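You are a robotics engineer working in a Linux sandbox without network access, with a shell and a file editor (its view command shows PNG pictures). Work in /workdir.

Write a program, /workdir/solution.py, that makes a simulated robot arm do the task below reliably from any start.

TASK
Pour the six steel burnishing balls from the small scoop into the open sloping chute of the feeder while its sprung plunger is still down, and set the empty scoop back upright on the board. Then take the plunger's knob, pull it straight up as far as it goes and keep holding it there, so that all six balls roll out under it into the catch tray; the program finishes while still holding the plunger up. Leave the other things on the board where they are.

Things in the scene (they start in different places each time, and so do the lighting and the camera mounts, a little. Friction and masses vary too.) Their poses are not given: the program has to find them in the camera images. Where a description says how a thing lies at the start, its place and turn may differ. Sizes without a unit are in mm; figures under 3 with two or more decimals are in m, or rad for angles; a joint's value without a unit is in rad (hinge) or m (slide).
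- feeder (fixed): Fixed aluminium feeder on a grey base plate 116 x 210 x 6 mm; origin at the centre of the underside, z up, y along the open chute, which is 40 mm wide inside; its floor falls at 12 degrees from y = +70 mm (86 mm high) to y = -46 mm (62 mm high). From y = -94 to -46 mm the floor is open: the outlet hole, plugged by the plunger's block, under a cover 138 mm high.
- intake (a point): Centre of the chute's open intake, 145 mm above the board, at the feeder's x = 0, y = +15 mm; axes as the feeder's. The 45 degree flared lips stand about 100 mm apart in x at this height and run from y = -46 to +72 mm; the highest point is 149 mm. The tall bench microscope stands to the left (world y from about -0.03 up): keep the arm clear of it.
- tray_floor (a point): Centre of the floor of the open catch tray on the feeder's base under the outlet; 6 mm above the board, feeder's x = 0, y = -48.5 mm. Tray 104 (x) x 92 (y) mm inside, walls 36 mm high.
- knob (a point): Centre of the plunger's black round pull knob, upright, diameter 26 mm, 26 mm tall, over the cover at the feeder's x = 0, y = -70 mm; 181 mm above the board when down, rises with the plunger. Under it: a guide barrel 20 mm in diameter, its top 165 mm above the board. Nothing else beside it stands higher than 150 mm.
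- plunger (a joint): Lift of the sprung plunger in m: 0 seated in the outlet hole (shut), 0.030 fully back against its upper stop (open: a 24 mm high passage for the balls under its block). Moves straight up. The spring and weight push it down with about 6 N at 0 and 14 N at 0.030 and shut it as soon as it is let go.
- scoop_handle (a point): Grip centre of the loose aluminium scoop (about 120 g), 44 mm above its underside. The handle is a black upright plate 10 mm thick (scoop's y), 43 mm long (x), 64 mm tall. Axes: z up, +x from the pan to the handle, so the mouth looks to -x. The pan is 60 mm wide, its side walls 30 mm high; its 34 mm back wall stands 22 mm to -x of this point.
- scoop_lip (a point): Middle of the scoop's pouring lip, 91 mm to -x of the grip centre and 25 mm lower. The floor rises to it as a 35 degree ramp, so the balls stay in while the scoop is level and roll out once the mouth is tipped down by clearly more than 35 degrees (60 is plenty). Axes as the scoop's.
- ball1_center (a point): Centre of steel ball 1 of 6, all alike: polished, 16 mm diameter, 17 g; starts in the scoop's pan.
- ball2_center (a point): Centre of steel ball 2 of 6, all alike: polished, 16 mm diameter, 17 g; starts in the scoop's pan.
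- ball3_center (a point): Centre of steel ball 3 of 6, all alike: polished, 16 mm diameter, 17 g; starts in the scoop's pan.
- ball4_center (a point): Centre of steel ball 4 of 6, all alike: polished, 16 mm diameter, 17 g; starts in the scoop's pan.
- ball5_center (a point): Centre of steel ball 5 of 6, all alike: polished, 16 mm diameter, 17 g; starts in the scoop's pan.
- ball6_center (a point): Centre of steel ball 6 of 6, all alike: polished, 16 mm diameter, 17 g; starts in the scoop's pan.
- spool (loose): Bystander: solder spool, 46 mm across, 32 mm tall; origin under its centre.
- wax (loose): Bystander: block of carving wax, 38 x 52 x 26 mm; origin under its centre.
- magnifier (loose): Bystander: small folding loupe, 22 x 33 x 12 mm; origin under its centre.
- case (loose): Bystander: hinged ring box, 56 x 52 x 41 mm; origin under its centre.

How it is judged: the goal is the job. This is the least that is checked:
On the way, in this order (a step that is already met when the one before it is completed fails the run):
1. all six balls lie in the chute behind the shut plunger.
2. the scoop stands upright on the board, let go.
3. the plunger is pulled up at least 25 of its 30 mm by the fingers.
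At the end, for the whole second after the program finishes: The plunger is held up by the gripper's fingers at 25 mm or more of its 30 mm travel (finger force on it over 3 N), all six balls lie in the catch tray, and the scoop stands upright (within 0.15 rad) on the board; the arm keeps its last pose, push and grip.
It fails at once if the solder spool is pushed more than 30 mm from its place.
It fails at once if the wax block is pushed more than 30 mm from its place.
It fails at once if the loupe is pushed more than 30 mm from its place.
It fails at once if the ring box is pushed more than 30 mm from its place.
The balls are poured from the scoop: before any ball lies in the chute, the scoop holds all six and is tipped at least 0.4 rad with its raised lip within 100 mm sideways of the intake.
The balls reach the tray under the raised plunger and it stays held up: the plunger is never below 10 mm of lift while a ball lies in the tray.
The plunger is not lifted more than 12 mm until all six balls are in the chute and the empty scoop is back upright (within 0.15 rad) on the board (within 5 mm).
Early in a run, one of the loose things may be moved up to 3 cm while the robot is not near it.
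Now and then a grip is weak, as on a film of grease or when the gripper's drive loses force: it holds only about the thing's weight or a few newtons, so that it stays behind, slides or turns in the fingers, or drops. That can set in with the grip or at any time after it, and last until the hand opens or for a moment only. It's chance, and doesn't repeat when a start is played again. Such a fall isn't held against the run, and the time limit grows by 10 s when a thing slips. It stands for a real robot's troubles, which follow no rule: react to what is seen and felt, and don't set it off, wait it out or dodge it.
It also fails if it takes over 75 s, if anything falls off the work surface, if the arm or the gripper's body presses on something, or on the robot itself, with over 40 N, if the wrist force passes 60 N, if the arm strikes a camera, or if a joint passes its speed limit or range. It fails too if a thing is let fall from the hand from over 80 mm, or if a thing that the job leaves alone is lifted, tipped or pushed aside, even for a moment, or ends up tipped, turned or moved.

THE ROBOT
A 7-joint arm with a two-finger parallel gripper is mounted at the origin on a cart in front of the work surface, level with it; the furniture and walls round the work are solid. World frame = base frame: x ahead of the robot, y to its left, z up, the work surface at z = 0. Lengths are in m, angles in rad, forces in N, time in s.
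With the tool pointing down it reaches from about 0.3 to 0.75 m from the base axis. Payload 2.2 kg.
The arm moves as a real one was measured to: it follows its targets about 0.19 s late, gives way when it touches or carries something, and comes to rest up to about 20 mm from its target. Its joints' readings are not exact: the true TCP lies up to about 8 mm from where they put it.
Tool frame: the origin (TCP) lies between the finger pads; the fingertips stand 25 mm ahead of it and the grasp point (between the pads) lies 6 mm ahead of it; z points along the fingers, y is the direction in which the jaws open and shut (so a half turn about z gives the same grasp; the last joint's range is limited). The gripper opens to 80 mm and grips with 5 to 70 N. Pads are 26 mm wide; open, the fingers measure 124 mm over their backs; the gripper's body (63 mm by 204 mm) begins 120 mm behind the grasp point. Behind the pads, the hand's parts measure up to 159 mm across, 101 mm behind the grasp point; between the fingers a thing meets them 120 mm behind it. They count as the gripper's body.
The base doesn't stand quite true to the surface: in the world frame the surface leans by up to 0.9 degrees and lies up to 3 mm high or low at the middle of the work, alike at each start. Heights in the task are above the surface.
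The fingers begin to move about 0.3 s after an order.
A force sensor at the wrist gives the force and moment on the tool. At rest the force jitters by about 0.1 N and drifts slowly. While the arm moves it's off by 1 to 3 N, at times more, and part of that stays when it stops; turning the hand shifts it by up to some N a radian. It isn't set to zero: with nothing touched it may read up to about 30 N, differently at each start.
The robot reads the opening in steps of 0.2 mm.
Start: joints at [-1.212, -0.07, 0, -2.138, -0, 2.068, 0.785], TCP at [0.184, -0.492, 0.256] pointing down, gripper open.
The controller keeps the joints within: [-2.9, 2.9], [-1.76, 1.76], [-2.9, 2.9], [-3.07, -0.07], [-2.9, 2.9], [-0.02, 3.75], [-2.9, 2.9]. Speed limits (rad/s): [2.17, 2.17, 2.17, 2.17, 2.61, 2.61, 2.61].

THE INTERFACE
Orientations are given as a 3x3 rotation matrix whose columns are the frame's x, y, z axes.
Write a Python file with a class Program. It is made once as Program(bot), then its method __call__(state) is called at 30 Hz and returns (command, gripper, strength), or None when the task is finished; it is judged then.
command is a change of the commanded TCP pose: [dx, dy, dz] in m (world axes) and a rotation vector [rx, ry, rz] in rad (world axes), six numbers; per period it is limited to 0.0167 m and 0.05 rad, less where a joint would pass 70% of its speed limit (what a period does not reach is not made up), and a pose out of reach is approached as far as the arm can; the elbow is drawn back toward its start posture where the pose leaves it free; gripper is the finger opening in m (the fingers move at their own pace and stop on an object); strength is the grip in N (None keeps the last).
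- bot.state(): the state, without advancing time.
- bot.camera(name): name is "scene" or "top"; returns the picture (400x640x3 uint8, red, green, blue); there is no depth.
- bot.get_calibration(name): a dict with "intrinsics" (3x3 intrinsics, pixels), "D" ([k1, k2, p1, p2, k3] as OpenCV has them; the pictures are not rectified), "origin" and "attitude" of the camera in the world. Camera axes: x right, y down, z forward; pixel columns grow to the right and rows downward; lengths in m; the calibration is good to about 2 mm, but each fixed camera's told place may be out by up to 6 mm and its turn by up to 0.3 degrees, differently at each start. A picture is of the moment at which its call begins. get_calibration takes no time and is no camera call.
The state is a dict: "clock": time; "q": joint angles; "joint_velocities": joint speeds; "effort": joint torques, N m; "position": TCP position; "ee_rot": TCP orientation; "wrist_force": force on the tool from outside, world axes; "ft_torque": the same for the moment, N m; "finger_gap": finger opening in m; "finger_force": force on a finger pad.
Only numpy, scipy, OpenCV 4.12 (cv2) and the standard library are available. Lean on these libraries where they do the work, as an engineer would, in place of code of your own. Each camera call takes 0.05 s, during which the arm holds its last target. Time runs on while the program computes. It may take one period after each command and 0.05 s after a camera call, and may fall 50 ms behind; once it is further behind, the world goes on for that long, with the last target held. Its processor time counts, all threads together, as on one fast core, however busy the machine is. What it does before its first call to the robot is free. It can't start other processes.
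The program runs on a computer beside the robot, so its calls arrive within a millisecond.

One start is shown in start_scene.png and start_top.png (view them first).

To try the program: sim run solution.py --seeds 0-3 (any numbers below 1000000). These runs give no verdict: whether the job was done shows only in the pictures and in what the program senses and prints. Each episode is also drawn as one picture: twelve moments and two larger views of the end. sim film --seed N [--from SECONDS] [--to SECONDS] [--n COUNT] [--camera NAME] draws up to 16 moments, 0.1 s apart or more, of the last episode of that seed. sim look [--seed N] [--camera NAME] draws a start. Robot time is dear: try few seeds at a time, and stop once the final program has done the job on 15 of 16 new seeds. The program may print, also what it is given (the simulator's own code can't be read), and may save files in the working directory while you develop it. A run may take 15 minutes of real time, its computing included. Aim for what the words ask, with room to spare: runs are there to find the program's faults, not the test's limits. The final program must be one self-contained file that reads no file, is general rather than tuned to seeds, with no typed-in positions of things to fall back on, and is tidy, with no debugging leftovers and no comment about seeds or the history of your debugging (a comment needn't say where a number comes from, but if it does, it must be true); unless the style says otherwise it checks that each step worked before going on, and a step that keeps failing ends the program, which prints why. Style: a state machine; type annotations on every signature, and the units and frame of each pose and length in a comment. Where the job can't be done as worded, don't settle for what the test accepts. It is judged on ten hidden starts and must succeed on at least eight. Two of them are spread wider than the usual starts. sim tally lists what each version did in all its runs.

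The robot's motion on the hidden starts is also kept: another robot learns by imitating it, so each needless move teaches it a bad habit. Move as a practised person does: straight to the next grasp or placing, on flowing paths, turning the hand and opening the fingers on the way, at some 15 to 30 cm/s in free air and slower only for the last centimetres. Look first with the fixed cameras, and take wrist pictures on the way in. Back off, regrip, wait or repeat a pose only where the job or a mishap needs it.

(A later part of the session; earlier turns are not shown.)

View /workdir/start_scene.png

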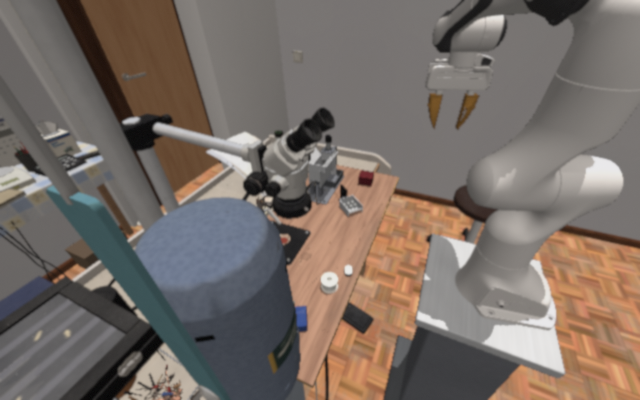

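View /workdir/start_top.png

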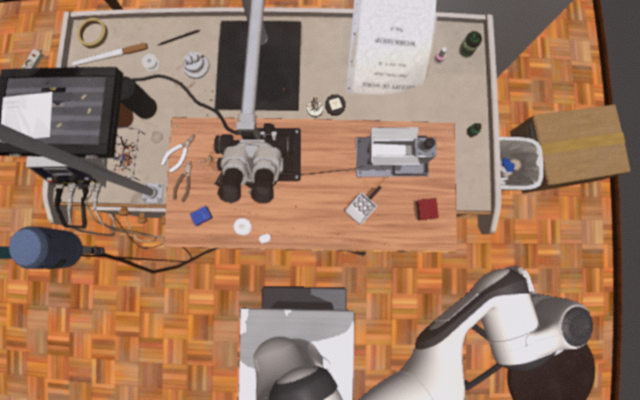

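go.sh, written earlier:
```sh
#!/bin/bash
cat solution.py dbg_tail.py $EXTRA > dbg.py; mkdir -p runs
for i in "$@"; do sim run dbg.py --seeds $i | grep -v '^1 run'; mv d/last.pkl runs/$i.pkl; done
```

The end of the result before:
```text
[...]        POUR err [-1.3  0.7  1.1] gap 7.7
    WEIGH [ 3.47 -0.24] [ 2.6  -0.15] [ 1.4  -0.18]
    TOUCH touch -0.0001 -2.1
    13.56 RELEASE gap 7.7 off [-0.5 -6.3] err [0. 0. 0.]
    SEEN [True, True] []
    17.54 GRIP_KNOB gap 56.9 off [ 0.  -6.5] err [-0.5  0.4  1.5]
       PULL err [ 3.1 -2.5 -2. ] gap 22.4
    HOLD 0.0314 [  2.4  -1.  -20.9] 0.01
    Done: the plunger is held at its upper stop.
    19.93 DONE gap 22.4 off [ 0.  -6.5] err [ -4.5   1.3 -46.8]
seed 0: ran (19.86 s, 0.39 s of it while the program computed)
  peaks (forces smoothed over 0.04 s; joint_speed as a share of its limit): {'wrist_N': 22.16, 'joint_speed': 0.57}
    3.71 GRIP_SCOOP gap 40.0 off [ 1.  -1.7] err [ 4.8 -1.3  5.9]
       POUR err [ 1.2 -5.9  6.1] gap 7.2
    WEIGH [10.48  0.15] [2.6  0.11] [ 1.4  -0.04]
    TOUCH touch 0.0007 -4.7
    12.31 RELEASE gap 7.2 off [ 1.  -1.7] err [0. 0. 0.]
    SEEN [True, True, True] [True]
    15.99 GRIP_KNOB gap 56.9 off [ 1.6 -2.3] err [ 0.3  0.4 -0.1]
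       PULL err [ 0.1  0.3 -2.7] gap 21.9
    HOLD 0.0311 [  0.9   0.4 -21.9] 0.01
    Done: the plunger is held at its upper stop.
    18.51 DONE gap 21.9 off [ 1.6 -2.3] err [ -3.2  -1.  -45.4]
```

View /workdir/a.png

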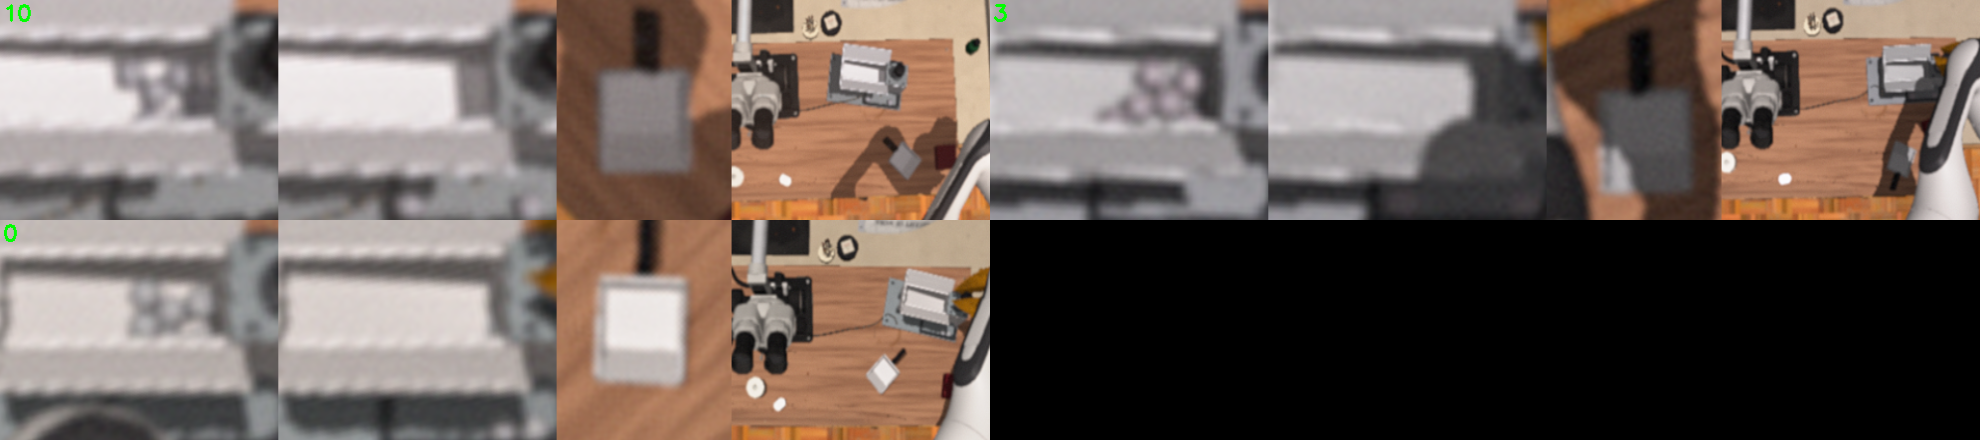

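```bash
cd /workdir && cat -n solution.py | sed -n 1,480p
```

```bash
cd /workdir && cat -n solution.py | sed -n 480,1000p
```

```bash
cd /workdir && ls; cat go.sh dbg_tail.py x_c.py res.py holdv.py; sim tally | tail -40
```

```text
     1	"""Pour six balls from a scoop into a feeder, set the scoop back, and hold the plunger up.
     2	
     3	Units are m, rad, N and s; the frame is the world frame unless a comment says otherwise.
     4	A "spot" is [x, y, yaw] of a thing standing on the board.
     5	A "pose" is [x, y, z, yaw, pitch] of the TCP: pitch turns the downward-pointing hand about its
     6	jaw axis, which stays level throughout the job.
     7	"""
     8	from __future__ import annotations
     9	
    10	import itertools
    11	from collections import Counter, deque
    12	from dataclasses import dataclass
    13	from enum import Enum, auto
    14	from typing import Any, Callable, Generator, Sequence
    15	
    16	import cv2
    17	import numpy as np
    18	from scipy.interpolate import BSpline
    19	from scipy.ndimage import gaussian_filter1d, map_coordinates
    20	from scipy.optimize import least_squares
    21	from scipy.spatial.transform import Rotation
    22	
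    23	Array = np.ndarray
    24	cv2.setNumThreads(1)
    25	
    26	
    27	# ---------------------------------------------------------------- geometry
    28	
    29	def box(x: Sequence[float], y: Sequence[float], z: Sequence[float]) -> Array:
    30	    """Grid of points in m from coordinates given in mm."""
    31	    return np.array(list(itertools.product(x, y, z)), float) / 1000
    32	
    33	
    34	def turn(yaw: Array | float, pitch: Array | float = 0.0) -> Array:
    35	    """Rz(yaw) Ry(pitch) for angles of any shape."""
    36	    yaw, pitch = np.broadcast_arrays(yaw, pitch)
    37	    c, s, cp, sp = np.cos(yaw), np.sin(yaw), np.cos(pitch), np.sin(pitch)
    38	    rows = [c * cp, -s, c * sp, s * cp, c, s * sp, -sp, 0 * c, cp]
    39	    return np.stack(rows, -1).reshape(*yaw.shape, 3, 3)
    40	
    41	
    42	def tool_rotation(pose: Array) -> Array:
    43	    return turn(pose[..., 3], pose[..., 4]) * [1, -1, -1]
    44	
    45	
    46	def on_board(spot: Array, points: Array) -> Array:
    47	    """World coordinates of points given in the frame of a thing at `spot`."""
    48	    return points @ turn(spot[2]).T + [spot[0], spot[1], 0]
    49	
    50	
    51	def wrap(angle: float) -> float:
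    52	    return (angle + np.pi) % (2 * np.pi) - np.pi
    53	
    54	
    55	def ring(radius: float, count: int) -> Array:
    56	    """Points of a circle in the xy plane, m."""
    57	    a = np.linspace(0, 2 * np.pi, count, endpoint=False)
    58	    return radius * np.c_[np.cos(a), np.sin(a), 0 * a]
    59	
    60	
    61	# Scoop frame: origin on the underside below the grip centre, +x from the pan to the handle.
    62	PAN = box((-91, -22), (-31, 31), (0, 31))
    63	HANDLE = box((-21.5, 21.5), (-5, 5), (0, 64))
    64	SCOOP = (PAN, HANDLE)
    65	SCOOP_PLACE = box((-95, -35, 25), (-35, 0, 35), (30,))
    66	LIP = np.array([-0.091, 0.0, 0.019])
    67	HANDLE_GAPS = (0.003, 0.014)        # finger openings that mean "holding the handle"
    68	
    69	# Feeder frame, as in the task. Each part is the convex hull of its points.
    70	PLATE = box((-58, 58), (-105, 105), (0, 6))
    71	HOPPER = np.vstack([box((-52, 52), (-46, 74), (147,)), box((-22, 22), (-46, 74), (116,))])
    72	TOWER = box((-29, 29), (-100, -46), (60, 138))
    73	TRAY = box((-54, 54), (-97, 0), (6, 36))
    74	KNOB = box((-13, 13), (-83, -57), (138, 194))
    75	FEEDER = (PLATE, HOPPER, TOWER, TRAY)
    76	FEEDER_SOLIDS = (PLATE, TRAY, TOWER, KNOB, box((-36, 36), (-46, 76), (0, 130)),
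    77	                 box((-54, -38), (-46, 76), (128, 149)), box((38, 54), (-46, 76), (128, 149)),
    78	                 box((-54, 54), (68, 76), (112, 149)))
    79	CHUTE_END = box((-5, 15), (-42, -5), (75,))     # where the balls wait behind the plunger
    80	POUR_AIM = np.array([0.0, 0.022, 0.145])        # in the intake, upstream of where the balls queue
    81	KNOB_CENTRE = np.array([0.0, -0.070, 0.181])
    82	PLUNGER_TRAVEL = 0.030
    83	KNOB_GAPS = (0.010, 0.030)          # finger openings that mean "holding the knob"
    84	
    85	# World frame: the zone round the fixed microscope that the arm stays out of,
    86	# and the part of the board that is searched.
    87	MICROSCOPE = (box((398, 520), (32, 200), (375, 458)), box((432, 600), (25, 200), (280, 405)),
    88	              box((458, 900), (10, 220), (0, 390)))
    89	SEARCH_X, SEARCH_Y = (0.28, 0.74), (-0.50, 0.10)
    90	
    91	
    92	# ---------------------------------------------------------------- arm model
    93	
    94	# Modified DH rows (a, d, twist in quarter turns); the TCP lies TOOL_LENGTH along the last z axis.
    95	DH = ((0, 0.333, 0), (0, 0, -1), (0, 0.316, 1), (0.0825, 0, 1), (-0.0825, 0.384, -1), (0, 0, 1),
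    96	      (0.088, 0, 1))
    97	TOOL_LENGTH, TOOL_TWIST = 0.2873, -0.785
    98	FLANGE_DEPTH = 0.18     # of the flange behind the TCP
    99	LEVER = 0.3     # m of position error that one rad of turning error counts for
   100	Q_LOW = np.array([-2.9, -1.76, -2.9, -3.07, -2.9, 0.7, -2.9])       # joint 6: the hand stays off the forearm
   101	Q_HIGH = np.array([2.9, 1.76, 2.9, -0.07, 2.9, 3.75, 2.9])
   102	# Spheres that cover the arm: link index, centre in that link's frame, radius.
   103	ARM_SPHERES = ((2, (0.08, 0.06, 0), 0.065), (3, (0, 0, 0.05), 0.065), (3, (-0.08, 0.09, 0), 0.065),
   104	               (4, (0, 0, -0.22), 0.065), (4, (0, 0.05, -0.16), 0.055), (4, (0, 0.08, -0.08), 0.045),
   105	               (4, (0, 0.075, 0), 0.06), (5, (0, 0, 0), 0.06), (5, (0.088, 0.035, 0), 0.055),
   106	               (5, (0.088, -0.02, 0), 0.055), (6, (0, 0, 0.07), 0.05), (6, (0.045, 0.045, 0.08), 0.03))
   107	HANDLE_OPENING, NARROW_OPENING, KNOB_OPENING = 0.040, 0.030, 0.058
   108	# Tool frame: outline points of the hand with the fingers at HANDLE_OPENING.
   109	FINGER_BACKS = ((25, 25), (0, 34), (-20, 41), (-38, 50), (-65, 54), (-95, 60))      # z and half width, mm
   110	HAND = np.vstack([box((-32, 0, 32), (-102, -68, -34, 34, 68, 102), (-114,)), box((-32, 32), (-102, 102), (-175,)),
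   111	                  *(box((-14, 14), (-y, y), (z,)) for z, y in FINGER_BACKS)])
   112	# Tool frame: the dark round cap on top of the wrist, used as a marker.
   113	CAP_CENTRE, CAP_RADIUS = np.array([0.0, 0.0, -0.358]), 0.032
   114	
   115	
   116	def link_frames(q: Array) -> tuple[Array, Array]:
   117	    """Origins (n, 8, 3) and rotations (n, 8, 3, 3) of the seven links and the tool."""
   118	    origin, rot = np.zeros((len(q), 3)), np.tile(np.eye(3), (len(q), 1, 1))
   119	    origins, rots = [], []
   120	    for (a, d, s), spin in zip(DH + ((0, TOOL_LENGTH, 0),), turn(np.c_[q, np.full(len(q), TOOL_TWIST)].T)):
   121	        c = 1 - abs(s)
   122	        origin = origin + rot @ np.array([a, -s * d, c * d])
   123	        rot = rot @ np.array([[1.0, 0, 0], [0, c, -s], [0, s, c]]) @ spin
   124	        origins.append(origin)
   125	        rots.append(rot)
   126	    return np.stack(origins, 1), np.stack(rots, 1)
   127	
   128	
   129	def arm_spheres(origins: Array, rots: Array) -> tuple[Array, Array]:
   130	    """Centres (n, spheres, 3) and radii of the spheres that cover the arm."""
   131	    centres = [origins[:, i] + rots[:, i] @ np.array(c, float) for i, c, _ in ARM_SPHERES]
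   132	    return np.stack(centres, 1), np.array([r for _, _, r in ARM_SPHERES])
   133	
   134	
   135	def jacobian(origins: Array, rots: Array) -> Array:
   136	    """(n, 6, 7): TCP velocity in m/s and turn rate times LEVER, per rad/s of each joint."""
   137	    axes = rots[:, :7, :, 2]
   138	    return np.concatenate([np.cross(axes, origins[:, 7:] - origins[:, :7]), LEVER * axes], 2).transpose(0, 2, 1)
   139	
   140	
   141	def joint_motion(jac: Array, motion: Array) -> Array:
   142	    """Damped least-squares joint motions (..., 7) for tool motions (..., 6)."""
   143	    back = np.swapaxes(jac, -1, -2)
   144	    return (back @ np.linalg.solve(jac @ back + 3e-4 * np.eye(6), motion[..., None]))[..., 0]
   145	
   146	
   147	def step_towards(q: Array, poses: Array) -> tuple[Array, Array]:
   148	    """Joints one step nearer to the poses; also the pose error in m before the step."""
   149	    origins, rots = link_frames(q)
   150	    twist = np.cross(rots[:, 7], tool_rotation(poses), axis=1).sum(2) / 2
   151	    error = np.c_[poses[:, :3] - origins[:, 7], LEVER * twist]
   152	    return np.clip(q + joint_motion(jacobian(origins, rots), error), Q_LOW, Q_HIGH), np.linalg.norm(error, axis=1)
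   153	
   154	
   155	def in_view(q: Array, camera: Array, points: Array, margin: float) -> Array:
   156	    """For each row of joints, whether a camera at `camera` sees all the points past the arm."""
   157	    origins, rots = link_frames(q)
   158	    centres, radii = arm_spheres(origins, rots)
   159	    hand = np.r_[box((0,), (-75, -25, 25, 75), (-140,)), box((0,), (-25, 25), (-75,)), box((0,), (0,), (-15,))]
   160	    hand = origins[:, 7:] + hand @ rots[:, 7].transpose(0, 2, 1)
   161	    centres, radii = np.concatenate([centres, hand], 1) - camera, np.r_[radii, [0.04] * 4, [0.03] * 3]
   162	    rays = (points - camera) / np.linalg.norm(points - camera, axis=1, keepdims=True)
   163	    miss = np.linalg.norm(np.cross(rays[:, None], centres[:, None]), axis=-1)
   164	    return (miss > radii + margin).all((1, 2))
   165	
   166	
   167	def clearance(points: Array, solids: Sequence[Array]) -> Array:
   168	    """Signed distance of each point from the nearest of some axis-aligned boxes."""
   169	    nearest = np.inf
   170	    for solid in solids:
   171	        low, high = solid.min(0), solid.max(0)
   172	        x, y, z = (np.abs(points[..., k] - (low[k] + high[k]) / 2) - (high[k] - low[k]) / 2 for k in range(3))
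   173	        outside = np.sqrt(np.maximum(x, 0) ** 2 + np.maximum(y, 0) ** 2 + np.maximum(z, 0) ** 2)
   174	        nearest = np.minimum(nearest, outside + np.minimum(np.maximum(np.maximum(x, y), z), 0))
   175	    return nearest
   176	
   177	
   178	# ---------------------------------------------------------------- vision
   179	
   180	SCOOP_MISFIT, FEEDER_MISFIT = 0.21, 0.33    # worst outline fits that are believed
   181	BALL_CONTRAST = 0.08                        # least contrast that is taken for a ball
   182	
   183	
   184	class Picture:
   185	    """A picture from the top camera, with the arm's state at that moment.
   186	
   187	    Things are found by their outlines in `neutral`, which is 0 on the reddish wood (lit or
   188	    shaded) and 1 on anything grey or black.
   189	    """
   190	
   191	    def __init__(self, rgb: Array, calibration: dict[str, Any], state: dict[str, Any]) -> None:
   192	        self.calibration, self.state = calibration, state
   193	        colour = rgb.astype(np.float32) + 5
   194	        self.grey = cv2.cvtColor(colour, cv2.COLOR_RGB2GRAY)
   195	        tint = np.log(colour[..., 2] / colour[..., 0])
   196	        board = box(np.linspace(340, 680, 25), np.linspace(-430, 0, 25), (0,))
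   197	        wood = np.percentile(self.sample(tint, board), 25)
   198	        self.neutral = np.clip((tint - wood - 0.07) / 0.42, 0, 1)
   199	
   200	    def project(self, points: Array) -> Array:
   201	        """Pixels (column, row) of world points."""
   202	        cal = self.calibration
   203	        local = (points - cal["origin"]) @ cal["attitude"]
   204	        flat = local[..., :2] / local[..., 2:]
   205	        flat = flat * (1 + cal["D"][0] * (flat ** 2).sum(-1, keepdims=True))
   206	        return flat * np.diag(cal["intrinsics"])[:2] + cal["intrinsics"][:2, 2]
   207	
   208	    def sample(self, image: Array, points: Array) -> Array:
   209	        pixels = self.project(points)
   210	        return map_coordinates(image, [pixels[..., 1], pixels[..., 0]], order=1, mode="nearest")
   211	
   212	    def shows(self, points: Array, margin: float) -> bool:
   213	        """Whether the arm leaves world points in view, with `margin` m to spare."""
   214	        return bool(in_view(self.state["q"][None], self.calibration["origin"], points, margin)[0])
   215	
   216	    def outline_distance(self, parts: Sequence[Array], spot: Array, pixels: Array) -> Array:
   217	        """Signed distance in pixels from the outline of a thing at `spot`."""
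   218	        distance = np.inf
   219	        for part in parts:
   220	            corners = self.project(on_board(spot, part))
   221	            hull = corners[cv2.convexHull(corners.astype(np.float32), returnPoints=False)[:, 0]]
   222	            edges = np.roll(hull, -1, 0) - hull
   223	            normals = edges[:, ::-1] * [1, -1] / np.linalg.norm(edges, axis=1, keepdims=True)
   224	            distance = np.minimum(distance, (pixels @ normals.T - (normals * hull).sum(1)).max(1))
   225	        return distance
   226	
   227	    def fit(self, parts: Sequence[Array], spot: Array) -> tuple[Array, float]:
   228	        """Refine a spot against the picture; returns it with the mean misfit (0 to 1)."""
   229	        for band in (5, 3):
   230	            corners = self.project(on_board(spot, np.vstack(parts)))
   231	            low = np.maximum(corners.min(0) - band, 0).astype(int)
   232	            high = np.minimum(corners.max(0) + band + 1, self.grey.shape[::-1]).astype(int)
   233	            pixels = np.mgrid[low[0]:high[0], low[1]:high[1]].reshape(2, -1).T
   234	            pixels = pixels[np.abs(self.outline_distance(parts, spot, pixels)) < band]
   235	            seen = self.neutral[pixels[:, 1], pixels[:, 0]]
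   236	            result = least_squares(
   237	                lambda s: 0.5 - 0.5 * np.tanh(self.outline_distance(parts, s, pixels) / (0.35 * band)) - seen,
   238	                spot, loss="soft_l1", f_scale=0.2, x_scale=(0.01, 0.01, 0.2), max_nfev=10, ftol=1e-3)
   239	            spot = result.x
   240	        return spot, float(np.abs(result.fun).mean())
   241	
   242	    def search(self, parts: Sequence[Array], yaws: Array, height: float) -> Array:
   243	        """The spot where a thing's footprint, seen at `height`, best stands out from the wood."""
   244	        cell = 0.004
   245	        grid = np.stack(np.meshgrid(np.arange(*SEARCH_X, cell), np.arange(*SEARCH_Y, cell), [height],
   246	                                    indexing="ij"), -1)[:, :, 0]
   247	        plan = self.sample(self.neutral, grid)
   248	        reach = int(np.linalg.norm(np.vstack(parts)[:, :2], axis=1).max() / cell) + 4
   249	        scores = []
   250	        for yaw in yaws:
   251	            inside = np.zeros((2 * reach + 1,) * 2, np.uint8)
   252	            for part in parts:
   253	                corners = (part @ turn(yaw).T)[:, 1::-1] / cell + reach
   254	                cv2.fillConvexPoly(inside, cv2.convexHull((corners * 16).astype(np.int32)), 1, shift=4)
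   255	            around = cv2.dilate(inside, cv2.getStructuringElement(cv2.MORPH_ELLIPSE, (7, 7))) - inside
   256	            scores.append(cv2.filter2D(plan, -1, np.float32(inside / inside.sum() - around / around.sum())))
   257	        k, i, j = np.unravel_index(np.argmax(scores), np.shape(scores))
   258	        return np.r_[grid[i, j, :2], yaws[k]]
   259	
   260	    def find_feeder(self) -> Array | None:
   261	        spot, misfit = self.fit(FEEDER, self.search([PLATE], np.linspace(-0.6, 0.6, 13), 0.05))
   262	        return spot if misfit < FEEDER_MISFIT else None
   263	
   264	    def find_scoop(self) -> Array | None:
   265	        """The pan is nearly square, so the black handle settles which way the scoop faces."""
   266	        rough = self.search(SCOOP, np.linspace(0, 2 * np.pi, 30, endpoint=False), 0.03)
   267	        centre = on_board(rough, PAN.mean(0))
   268	        spots = [np.r_[(centre - turn(yaw) @ PAN.mean(0))[:2], yaw] for yaw in rough[2] + np.arange(4) * np.pi / 2]
   269	        patch = box((-12, -4, 4, 12), (-4, 0, 4), (40,))
   270	        darkness = [np.mean(self.sample(self.neutral, on_board(s, patch)) * 60
   271	                            - self.sample(self.grey, on_board(s, patch))) for s in spots]
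   272	        spot, misfit = self.fit(SCOOP, spots[int(np.argmax(darkness))])
   273	        return spot if misfit < SCOOP_MISFIT else None
   274	
   275	    def refind_scoop(self, near: Array) -> Array | None:
   276	        spot, misfit = self.fit(SCOOP, near)
   277	        return spot if misfit < SCOOP_MISFIT else self.find_scoop()
   278	
   279	    def ball_contrast(self, feeder: Array, upto: float) -> float:
   280	        """The clearest bright centre in a dark rim between the plunger and the feeder's y = `upto`.
   281	
   282	        A log ratio of brightness: about 0.2 for a lit ball, near 0 for bare floor or a shadow's edge.
   283	        """
   284	        centres = on_board(feeder, box(np.arange(-4, 15, 1.5), np.arange(-39, upto * 1000, 1.5), (76,)))[:, None]
   285	        middle = self.sample(self.grey, centres + ring(0.0015, 4)).mean(1)
   286	        rim = np.minimum(*(self.sample(self.grey, centres + ring(radius, 12)) for radius in (0.0065, 0.008)))
   287	        return float(np.log(middle / np.sort(rim, axis=1)[:, -2]).max())
   288	
   289	    def chute_is_lit(self, feeder: Array) -> bool:
   290	        floor = on_board(feeder, box((-3, 4, 11), range(-25, 5, 5), (75,)))
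   291	        return bool(np.median(self.sample(self.grey, floor)) > 150)
   292	
   293	    def camera_offset(self) -> Array | None:
   294	        """How far [x, y] from where the joints put it this camera sees the wrist's cap."""
   295	        rot = self.state["ee_rot"]
   296	        centre = self.state["position"] + rot @ CAP_CENTRE
   297	        sight = centre - self.calibration["origin"]
   298	        if sight @ rot[:, 2] < 0.8 * np.linalg.norm(sight):
   299	            return None
   300	        spokes = ring(1.0, 32) @ rot.T
   301	        offset = np.zeros(3)
   302	        for span, step in ((0.021, 0.003), (0.003, 0.0006), (0.0006, 0.0002)):
   303	            steps = np.arange(-span, span + step / 2, step) * 1000
   304	            trials = offset + box(steps, steps, (0,))
   305	            inner, outer = (self.sample(self.grey, (centre + trials)[:, None] + spokes * (CAP_RADIUS + d))
   306	                            for d in (-0.002, 0.002))
   307	            contrast = np.minimum(np.log(outer / inner), 0.7).mean(1)
   308	            offset = trials[contrast.argmax()]
   309	        return offset[:2] if contrast.max() > 0.25 else None
   310	
   311	
   312	# ---------------------------------------------------------------- paths and planning
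   313	
   314	PERIOD = 1 / 30
   315	JOINT_SPEED = 1.15                  # rad/s
   316	FAST, TURN_RATE = 0.28, 1.15        # m/s and rad/s in free air
   317	ACCELERATION = 0.8                  # m/s^2
   318	TURN_ARM = FAST / TURN_RATE         # m of path that one rad of turning counts for
   319	
   320	
   321	def waypoint(pose: Array, speed: float = FAST) -> Array:
   322	    """A pose followed by the speed allowed near it."""
   323	    return np.r_[pose, speed]
   324	
   325	
   326	def raised(pose: Array, height: float) -> Array:
   327	    return pose + [0, 0, height, 0, 0]
   328	
   329	
   330	def backed(pose: Array, distance: float) -> Array:
   331	    """The pose drawn back along the fingers."""
   332	    return pose - np.r_[distance * tool_rotation(pose)[:, 2], 0, 0]
   333	
   334	
   335	def curve(waypoints: Array, count: int) -> Array:
   336	    """Points of the smooth curve that rounds the corners of waypoints (..., n, 6)."""
   337	    n = waypoints.shape[-2]
   338	    degree = min(2, n - 1)
   339	    knots = np.r_[[0] * degree, np.linspace(0, 1, n - degree + 1), [1] * degree]
   340	    return BSpline(knots, np.eye(n), degree)(np.linspace(0, 1, count)) @ waypoints
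   341	
   342	
   343	def step_lengths(points: Array) -> Array:
   344	    """Path lengths between curve points, in m, with turning counted in."""
   345	    steps = np.diff(points, axis=-2)
   346	    return np.maximum(np.linalg.norm(steps[..., :3], axis=-1), TURN_ARM * np.linalg.norm(steps[..., 3:5], axis=-1))
   347	
   348	
   349	def trajectory(waypoints: Array, q: Array) -> Array:
   350	    """One pose per period along the curve, from rest to rest, for an arm that starts at joints q."""
   351	    points = curve(waypoints, 48)
   352	    lengths = step_lengths(points) + 1e-7
   353	    joint_steps = []
   354	    for pose in points[1:]:
   355	        q, before = step_towards(q[None], pose[None])[0][0], q
   356	        joint_steps.append(np.abs(q - before).max())
   357	    limits = np.minimum(points[1:, 5], JOINT_SPEED * lengths / (np.array(joint_steps) + 1e-9))
   358	    headings = np.diff(points[:, :5], axis=0) * [1, 1, 1, TURN_ARM, TURN_ARM] / lengths[:, None]
   359	    bends = np.linalg.norm(np.diff(headings, axis=0), axis=1) / lengths[1:] + 1e-9
   360	    limits = np.r_[0, np.minimum(limits[1:], np.sqrt(ACCELERATION / bends)), 0]
   361	    along = np.r_[0, np.cumsum(lengths)]
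   362	    speeds = np.sqrt((limits ** 2 + 2 * ACCELERATION * np.abs(along[:, None] - along)).min(1))
   363	    times = np.r_[0, np.cumsum(2 * lengths / (speeds[1:] + speeds[:-1]))]
   364	    clock = np.arange(-4 * PERIOD, times[-1] + 5 * PERIOD, PERIOD)
   365	    poses = np.transpose([np.interp(clock, times, column) for column in points.T[:5]])
   366	    return gaussian_filter1d(poses, 2.5, axis=0, mode="nearest", radius=4)
   367	
   368	
   369	def rate_routes(q: Array, routes: Array, feeder: Array, load: Array | None = None,
   370	                clear_from: int = 0) -> tuple[Array, Array, Array]:
   371	    """Play routes (n, steps, 6) on the arm model, starting from joints q (n, 7).
   372	
   373	    `load` (n, points, 3) is what the hand carries, tool frame. Returns each route's cost in s
   374	    (its duration plus penalties), its least clearance in m, and the joints at its end.
   375	    """
   376	    strain, arm, hand = np.zeros(len(q)), [], []
   377	    carried = np.broadcast_to(HAND, (len(q), *HAND.shape))
   378	    if load is not None:
   379	        carried = np.concatenate([carried, load], 1)
   380	    for poses in routes.transpose(1, 0, 2):
   381	        for _ in range(3):
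   382	            q, error = step_towards(q, poses)
   383	        margin = np.minimum(q - Q_LOW, Q_HIGH - q).min(1)
   384	        stretch = q[:, 3] + 1.0
   385	        strain = np.maximum.reduce([strain, 400 * (error - 0.003), 15 * (0.25 - margin), 6 * stretch])
   386	        centres, radii = arm_spheres(*link_frames(q))
   387	        arm.append(centres)
   388	        hand.append(poses[:, None, :3] + carried @ tool_rotation(poses).transpose(0, 2, 1))
   389	    points = np.concatenate([np.stack(arm, 1), np.stack(hand, 1)], 2)[:, clear_from:]
   390	    radii = np.r_[radii, np.zeros(carried.shape[1])]
   391	    local = (points - [feeder[0], feeder[1], 0]) @ turn(feeder[2])
   392	    from_feeder = clearance(np.float32(local), FEEDER_SOLIDS) - radii
   393	    from_feeder[:, -routes.shape[1] // 3:, len(ARM_SPHERES) + len(HAND):] += 0.012     # the lip may dip into the intake
   394	    from_feeder = from_feeder.min((1, 2))
   395	    from_microscope = (clearance(np.float32(points), MICROSCOPE) - radii).min((1, 2))
   396	    crowding = (np.maximum(0.016 - from_feeder, 0) / 0.005) ** 2
   397	    crowding += (np.maximum(0.05 - from_microscope, 0) / 0.018) ** 2
   398	    duration = (step_lengths(routes) / routes[:, 1:, 5]).sum(1)
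   399	    return duration + crowding + strain, np.minimum(from_feeder, from_microscope), q
   400	
   401	
   402	@dataclass
   403	class ScoopPlan:
   404	    reach: Array        # waypoints from the present pose to the grasp
   405	    carry: Array        # waypoints from the grasp to the end of the pour
   406	    sidestep: Array     # [x, y] of the low move to and from the grasp; zero where there is room above it
   407	    clearance: float
   408	
   409	    @property
   410	    def grasp(self) -> Array:
   411	        return self.reach[-1, :5]
   412	
   413	    @property
   414	    def opening(self) -> float:
   415	        return HANDLE_OPENING if self.clearance > 0.009 else NARROW_OPENING
   416	
   417	
   418	SIDESTEPS = np.array([[0, 0], [-0.08, 0], [-0.05, -0.07]])
   419	GRIP_HEIGHTS = (0.052, 0.061)       # of the TCP above the scoop's underside: usual, and beside the feeder
   420	LEANS = np.radians([0, 7, -7, 14, -14, 21, -21, 30, -30, 38, -38])      # of the hand, away from the pan
   421	# Headings of the scoop as it pours, feeder frame. They lie across the chute: poured along it,
   422	# three balls arrive abreast, one rides on the others, and they can wedge under the plunger.
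   423	HEADINGS = np.radians([-25, -12, 0, 12, 25, 160, 190])
   424	# Tip of the scoop, height of its lip, and speed, as it arrives over the intake and pours.
   425	POUR = ((0.20, 0.195, 0.22), (0.50, 0.180, 0.13), (0.80, 0.171, 0.11), (1.05, 0.168, 0.15))
   426	POUR_THROW = 0.018                  # how far the balls fly beyond the lip
   427	
   428	
   429	def shifted(pose: Array, sidestep: Array) -> Array:
   430	    return pose + np.r_[sidestep, 0, 0, 0]
   431	
   432	
   433	def departure(grasp: Array, sidestep: Array) -> list[Array]:
   434	    """Waypoints that take the open fingers from the handle into free air."""
   435	    if sidestep.any():
   436	        poses = raised(grasp, 0.03), raised(grasp, 0.07), shifted(raised(grasp, 0.10), sidestep)
   437	    else:
   438	        poses = backed(grasp, 0.03), backed(grasp, 0.07), backed(grasp, 0.13)
   439	    return [waypoint(pose, speed) for pose, speed in zip((grasp, *poses), (0.05, 0.11, 0.2, FAST))]
   440	
   441	
   442	def reach_route(start: Array, grasp: Array, sidestep: Array) -> list[Array]:
   443	    arrival = departure(grasp, sidestep)[::-1]
   444	    above = arrival[0][:5]
   445	    midway = 0.35 * start + 0.65 * above
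   446	    midway[:3] = *(start + above)[:2] / 2, max(above[2], min(start[2], 0.24))
   447	    return [waypoint(start), waypoint(midway), *arrival]
   448	
   449	
   450	def carry_routes(grasp: Array, sidestep: Array, scoop: Array, feeder: Array) -> list[list[Array]]:
   451	    """Ways to lift the scoop from its spot, swing it over the intake and tip it about its lip."""
   452	    lip_to_tcp = (grasp[:3] - on_board(scoop, LIP)) @ turn(scoop[2])        # scoop frame
   453	    side = np.sign(np.cos(grasp[3] - scoop[2]))
   454	    lift = [waypoint(grasp, 0.06), waypoint(raised(grasp, 0.025), 0.07), waypoint(raised(grasp, 0.075), 0.22),
   455	            waypoint(shifted(raised(grasp, 0.11), sidestep))]
   456	    routes = []
   457	    for heading in feeder[2] + HEADINGS:
   458	        target = on_board(feeder, POUR_AIM) + POUR_THROW * turn(heading)[:, 0]
   459	        pour = [waypoint(np.r_[np.r_[target[:2], height] + turn(heading, -tip) @ lip_to_tcp,
   460	                               grasp[3] + wrap(heading - scoop[2]), grasp[4] - side * tip], speed)
   461	                for tip, height, speed in POUR]
   462	        arrival = pour[0][:5]
   463	        for share, height in ((0.3, 0.23), (0.0, 0.25), (0.0, 0.31), (-0.25, 0.29)):
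   464	            corner = lift[-1][:5] + share * (arrival - lift[-1][:5])
   465	            corner[2] = height
   466	            late = 0.4 * corner + 0.6 * arrival
   467	            late[2] = max(late[2], height - 0.01)
   468	            routes.append([*lift, waypoint(corner), waypoint(late), *pour])
   469	    return routes
   470	
   471	
   472	def plan_scoop(q: Array, start: Array, scoop: Array, feeder: Array, bad_pitches: Sequence[float]) -> ScoopPlan:
   473	    """Choose the grasp, the heading of the pour and the arc between them.
   474	
   475	    Grasps with a pitch in `bad_pitches` have met an obstacle before and come last.
   476	    """
   477	    nearest = wrap(2 * (scoop[2] - start[3])) / 2
   478	    grasps = []
   479	    for swing, lean, height in itertools.product((nearest, nearest - np.copysign(np.pi, nearest)), LEANS, GRIP_HEIGHTS):
   480	        yaw = start[3] + swing
```

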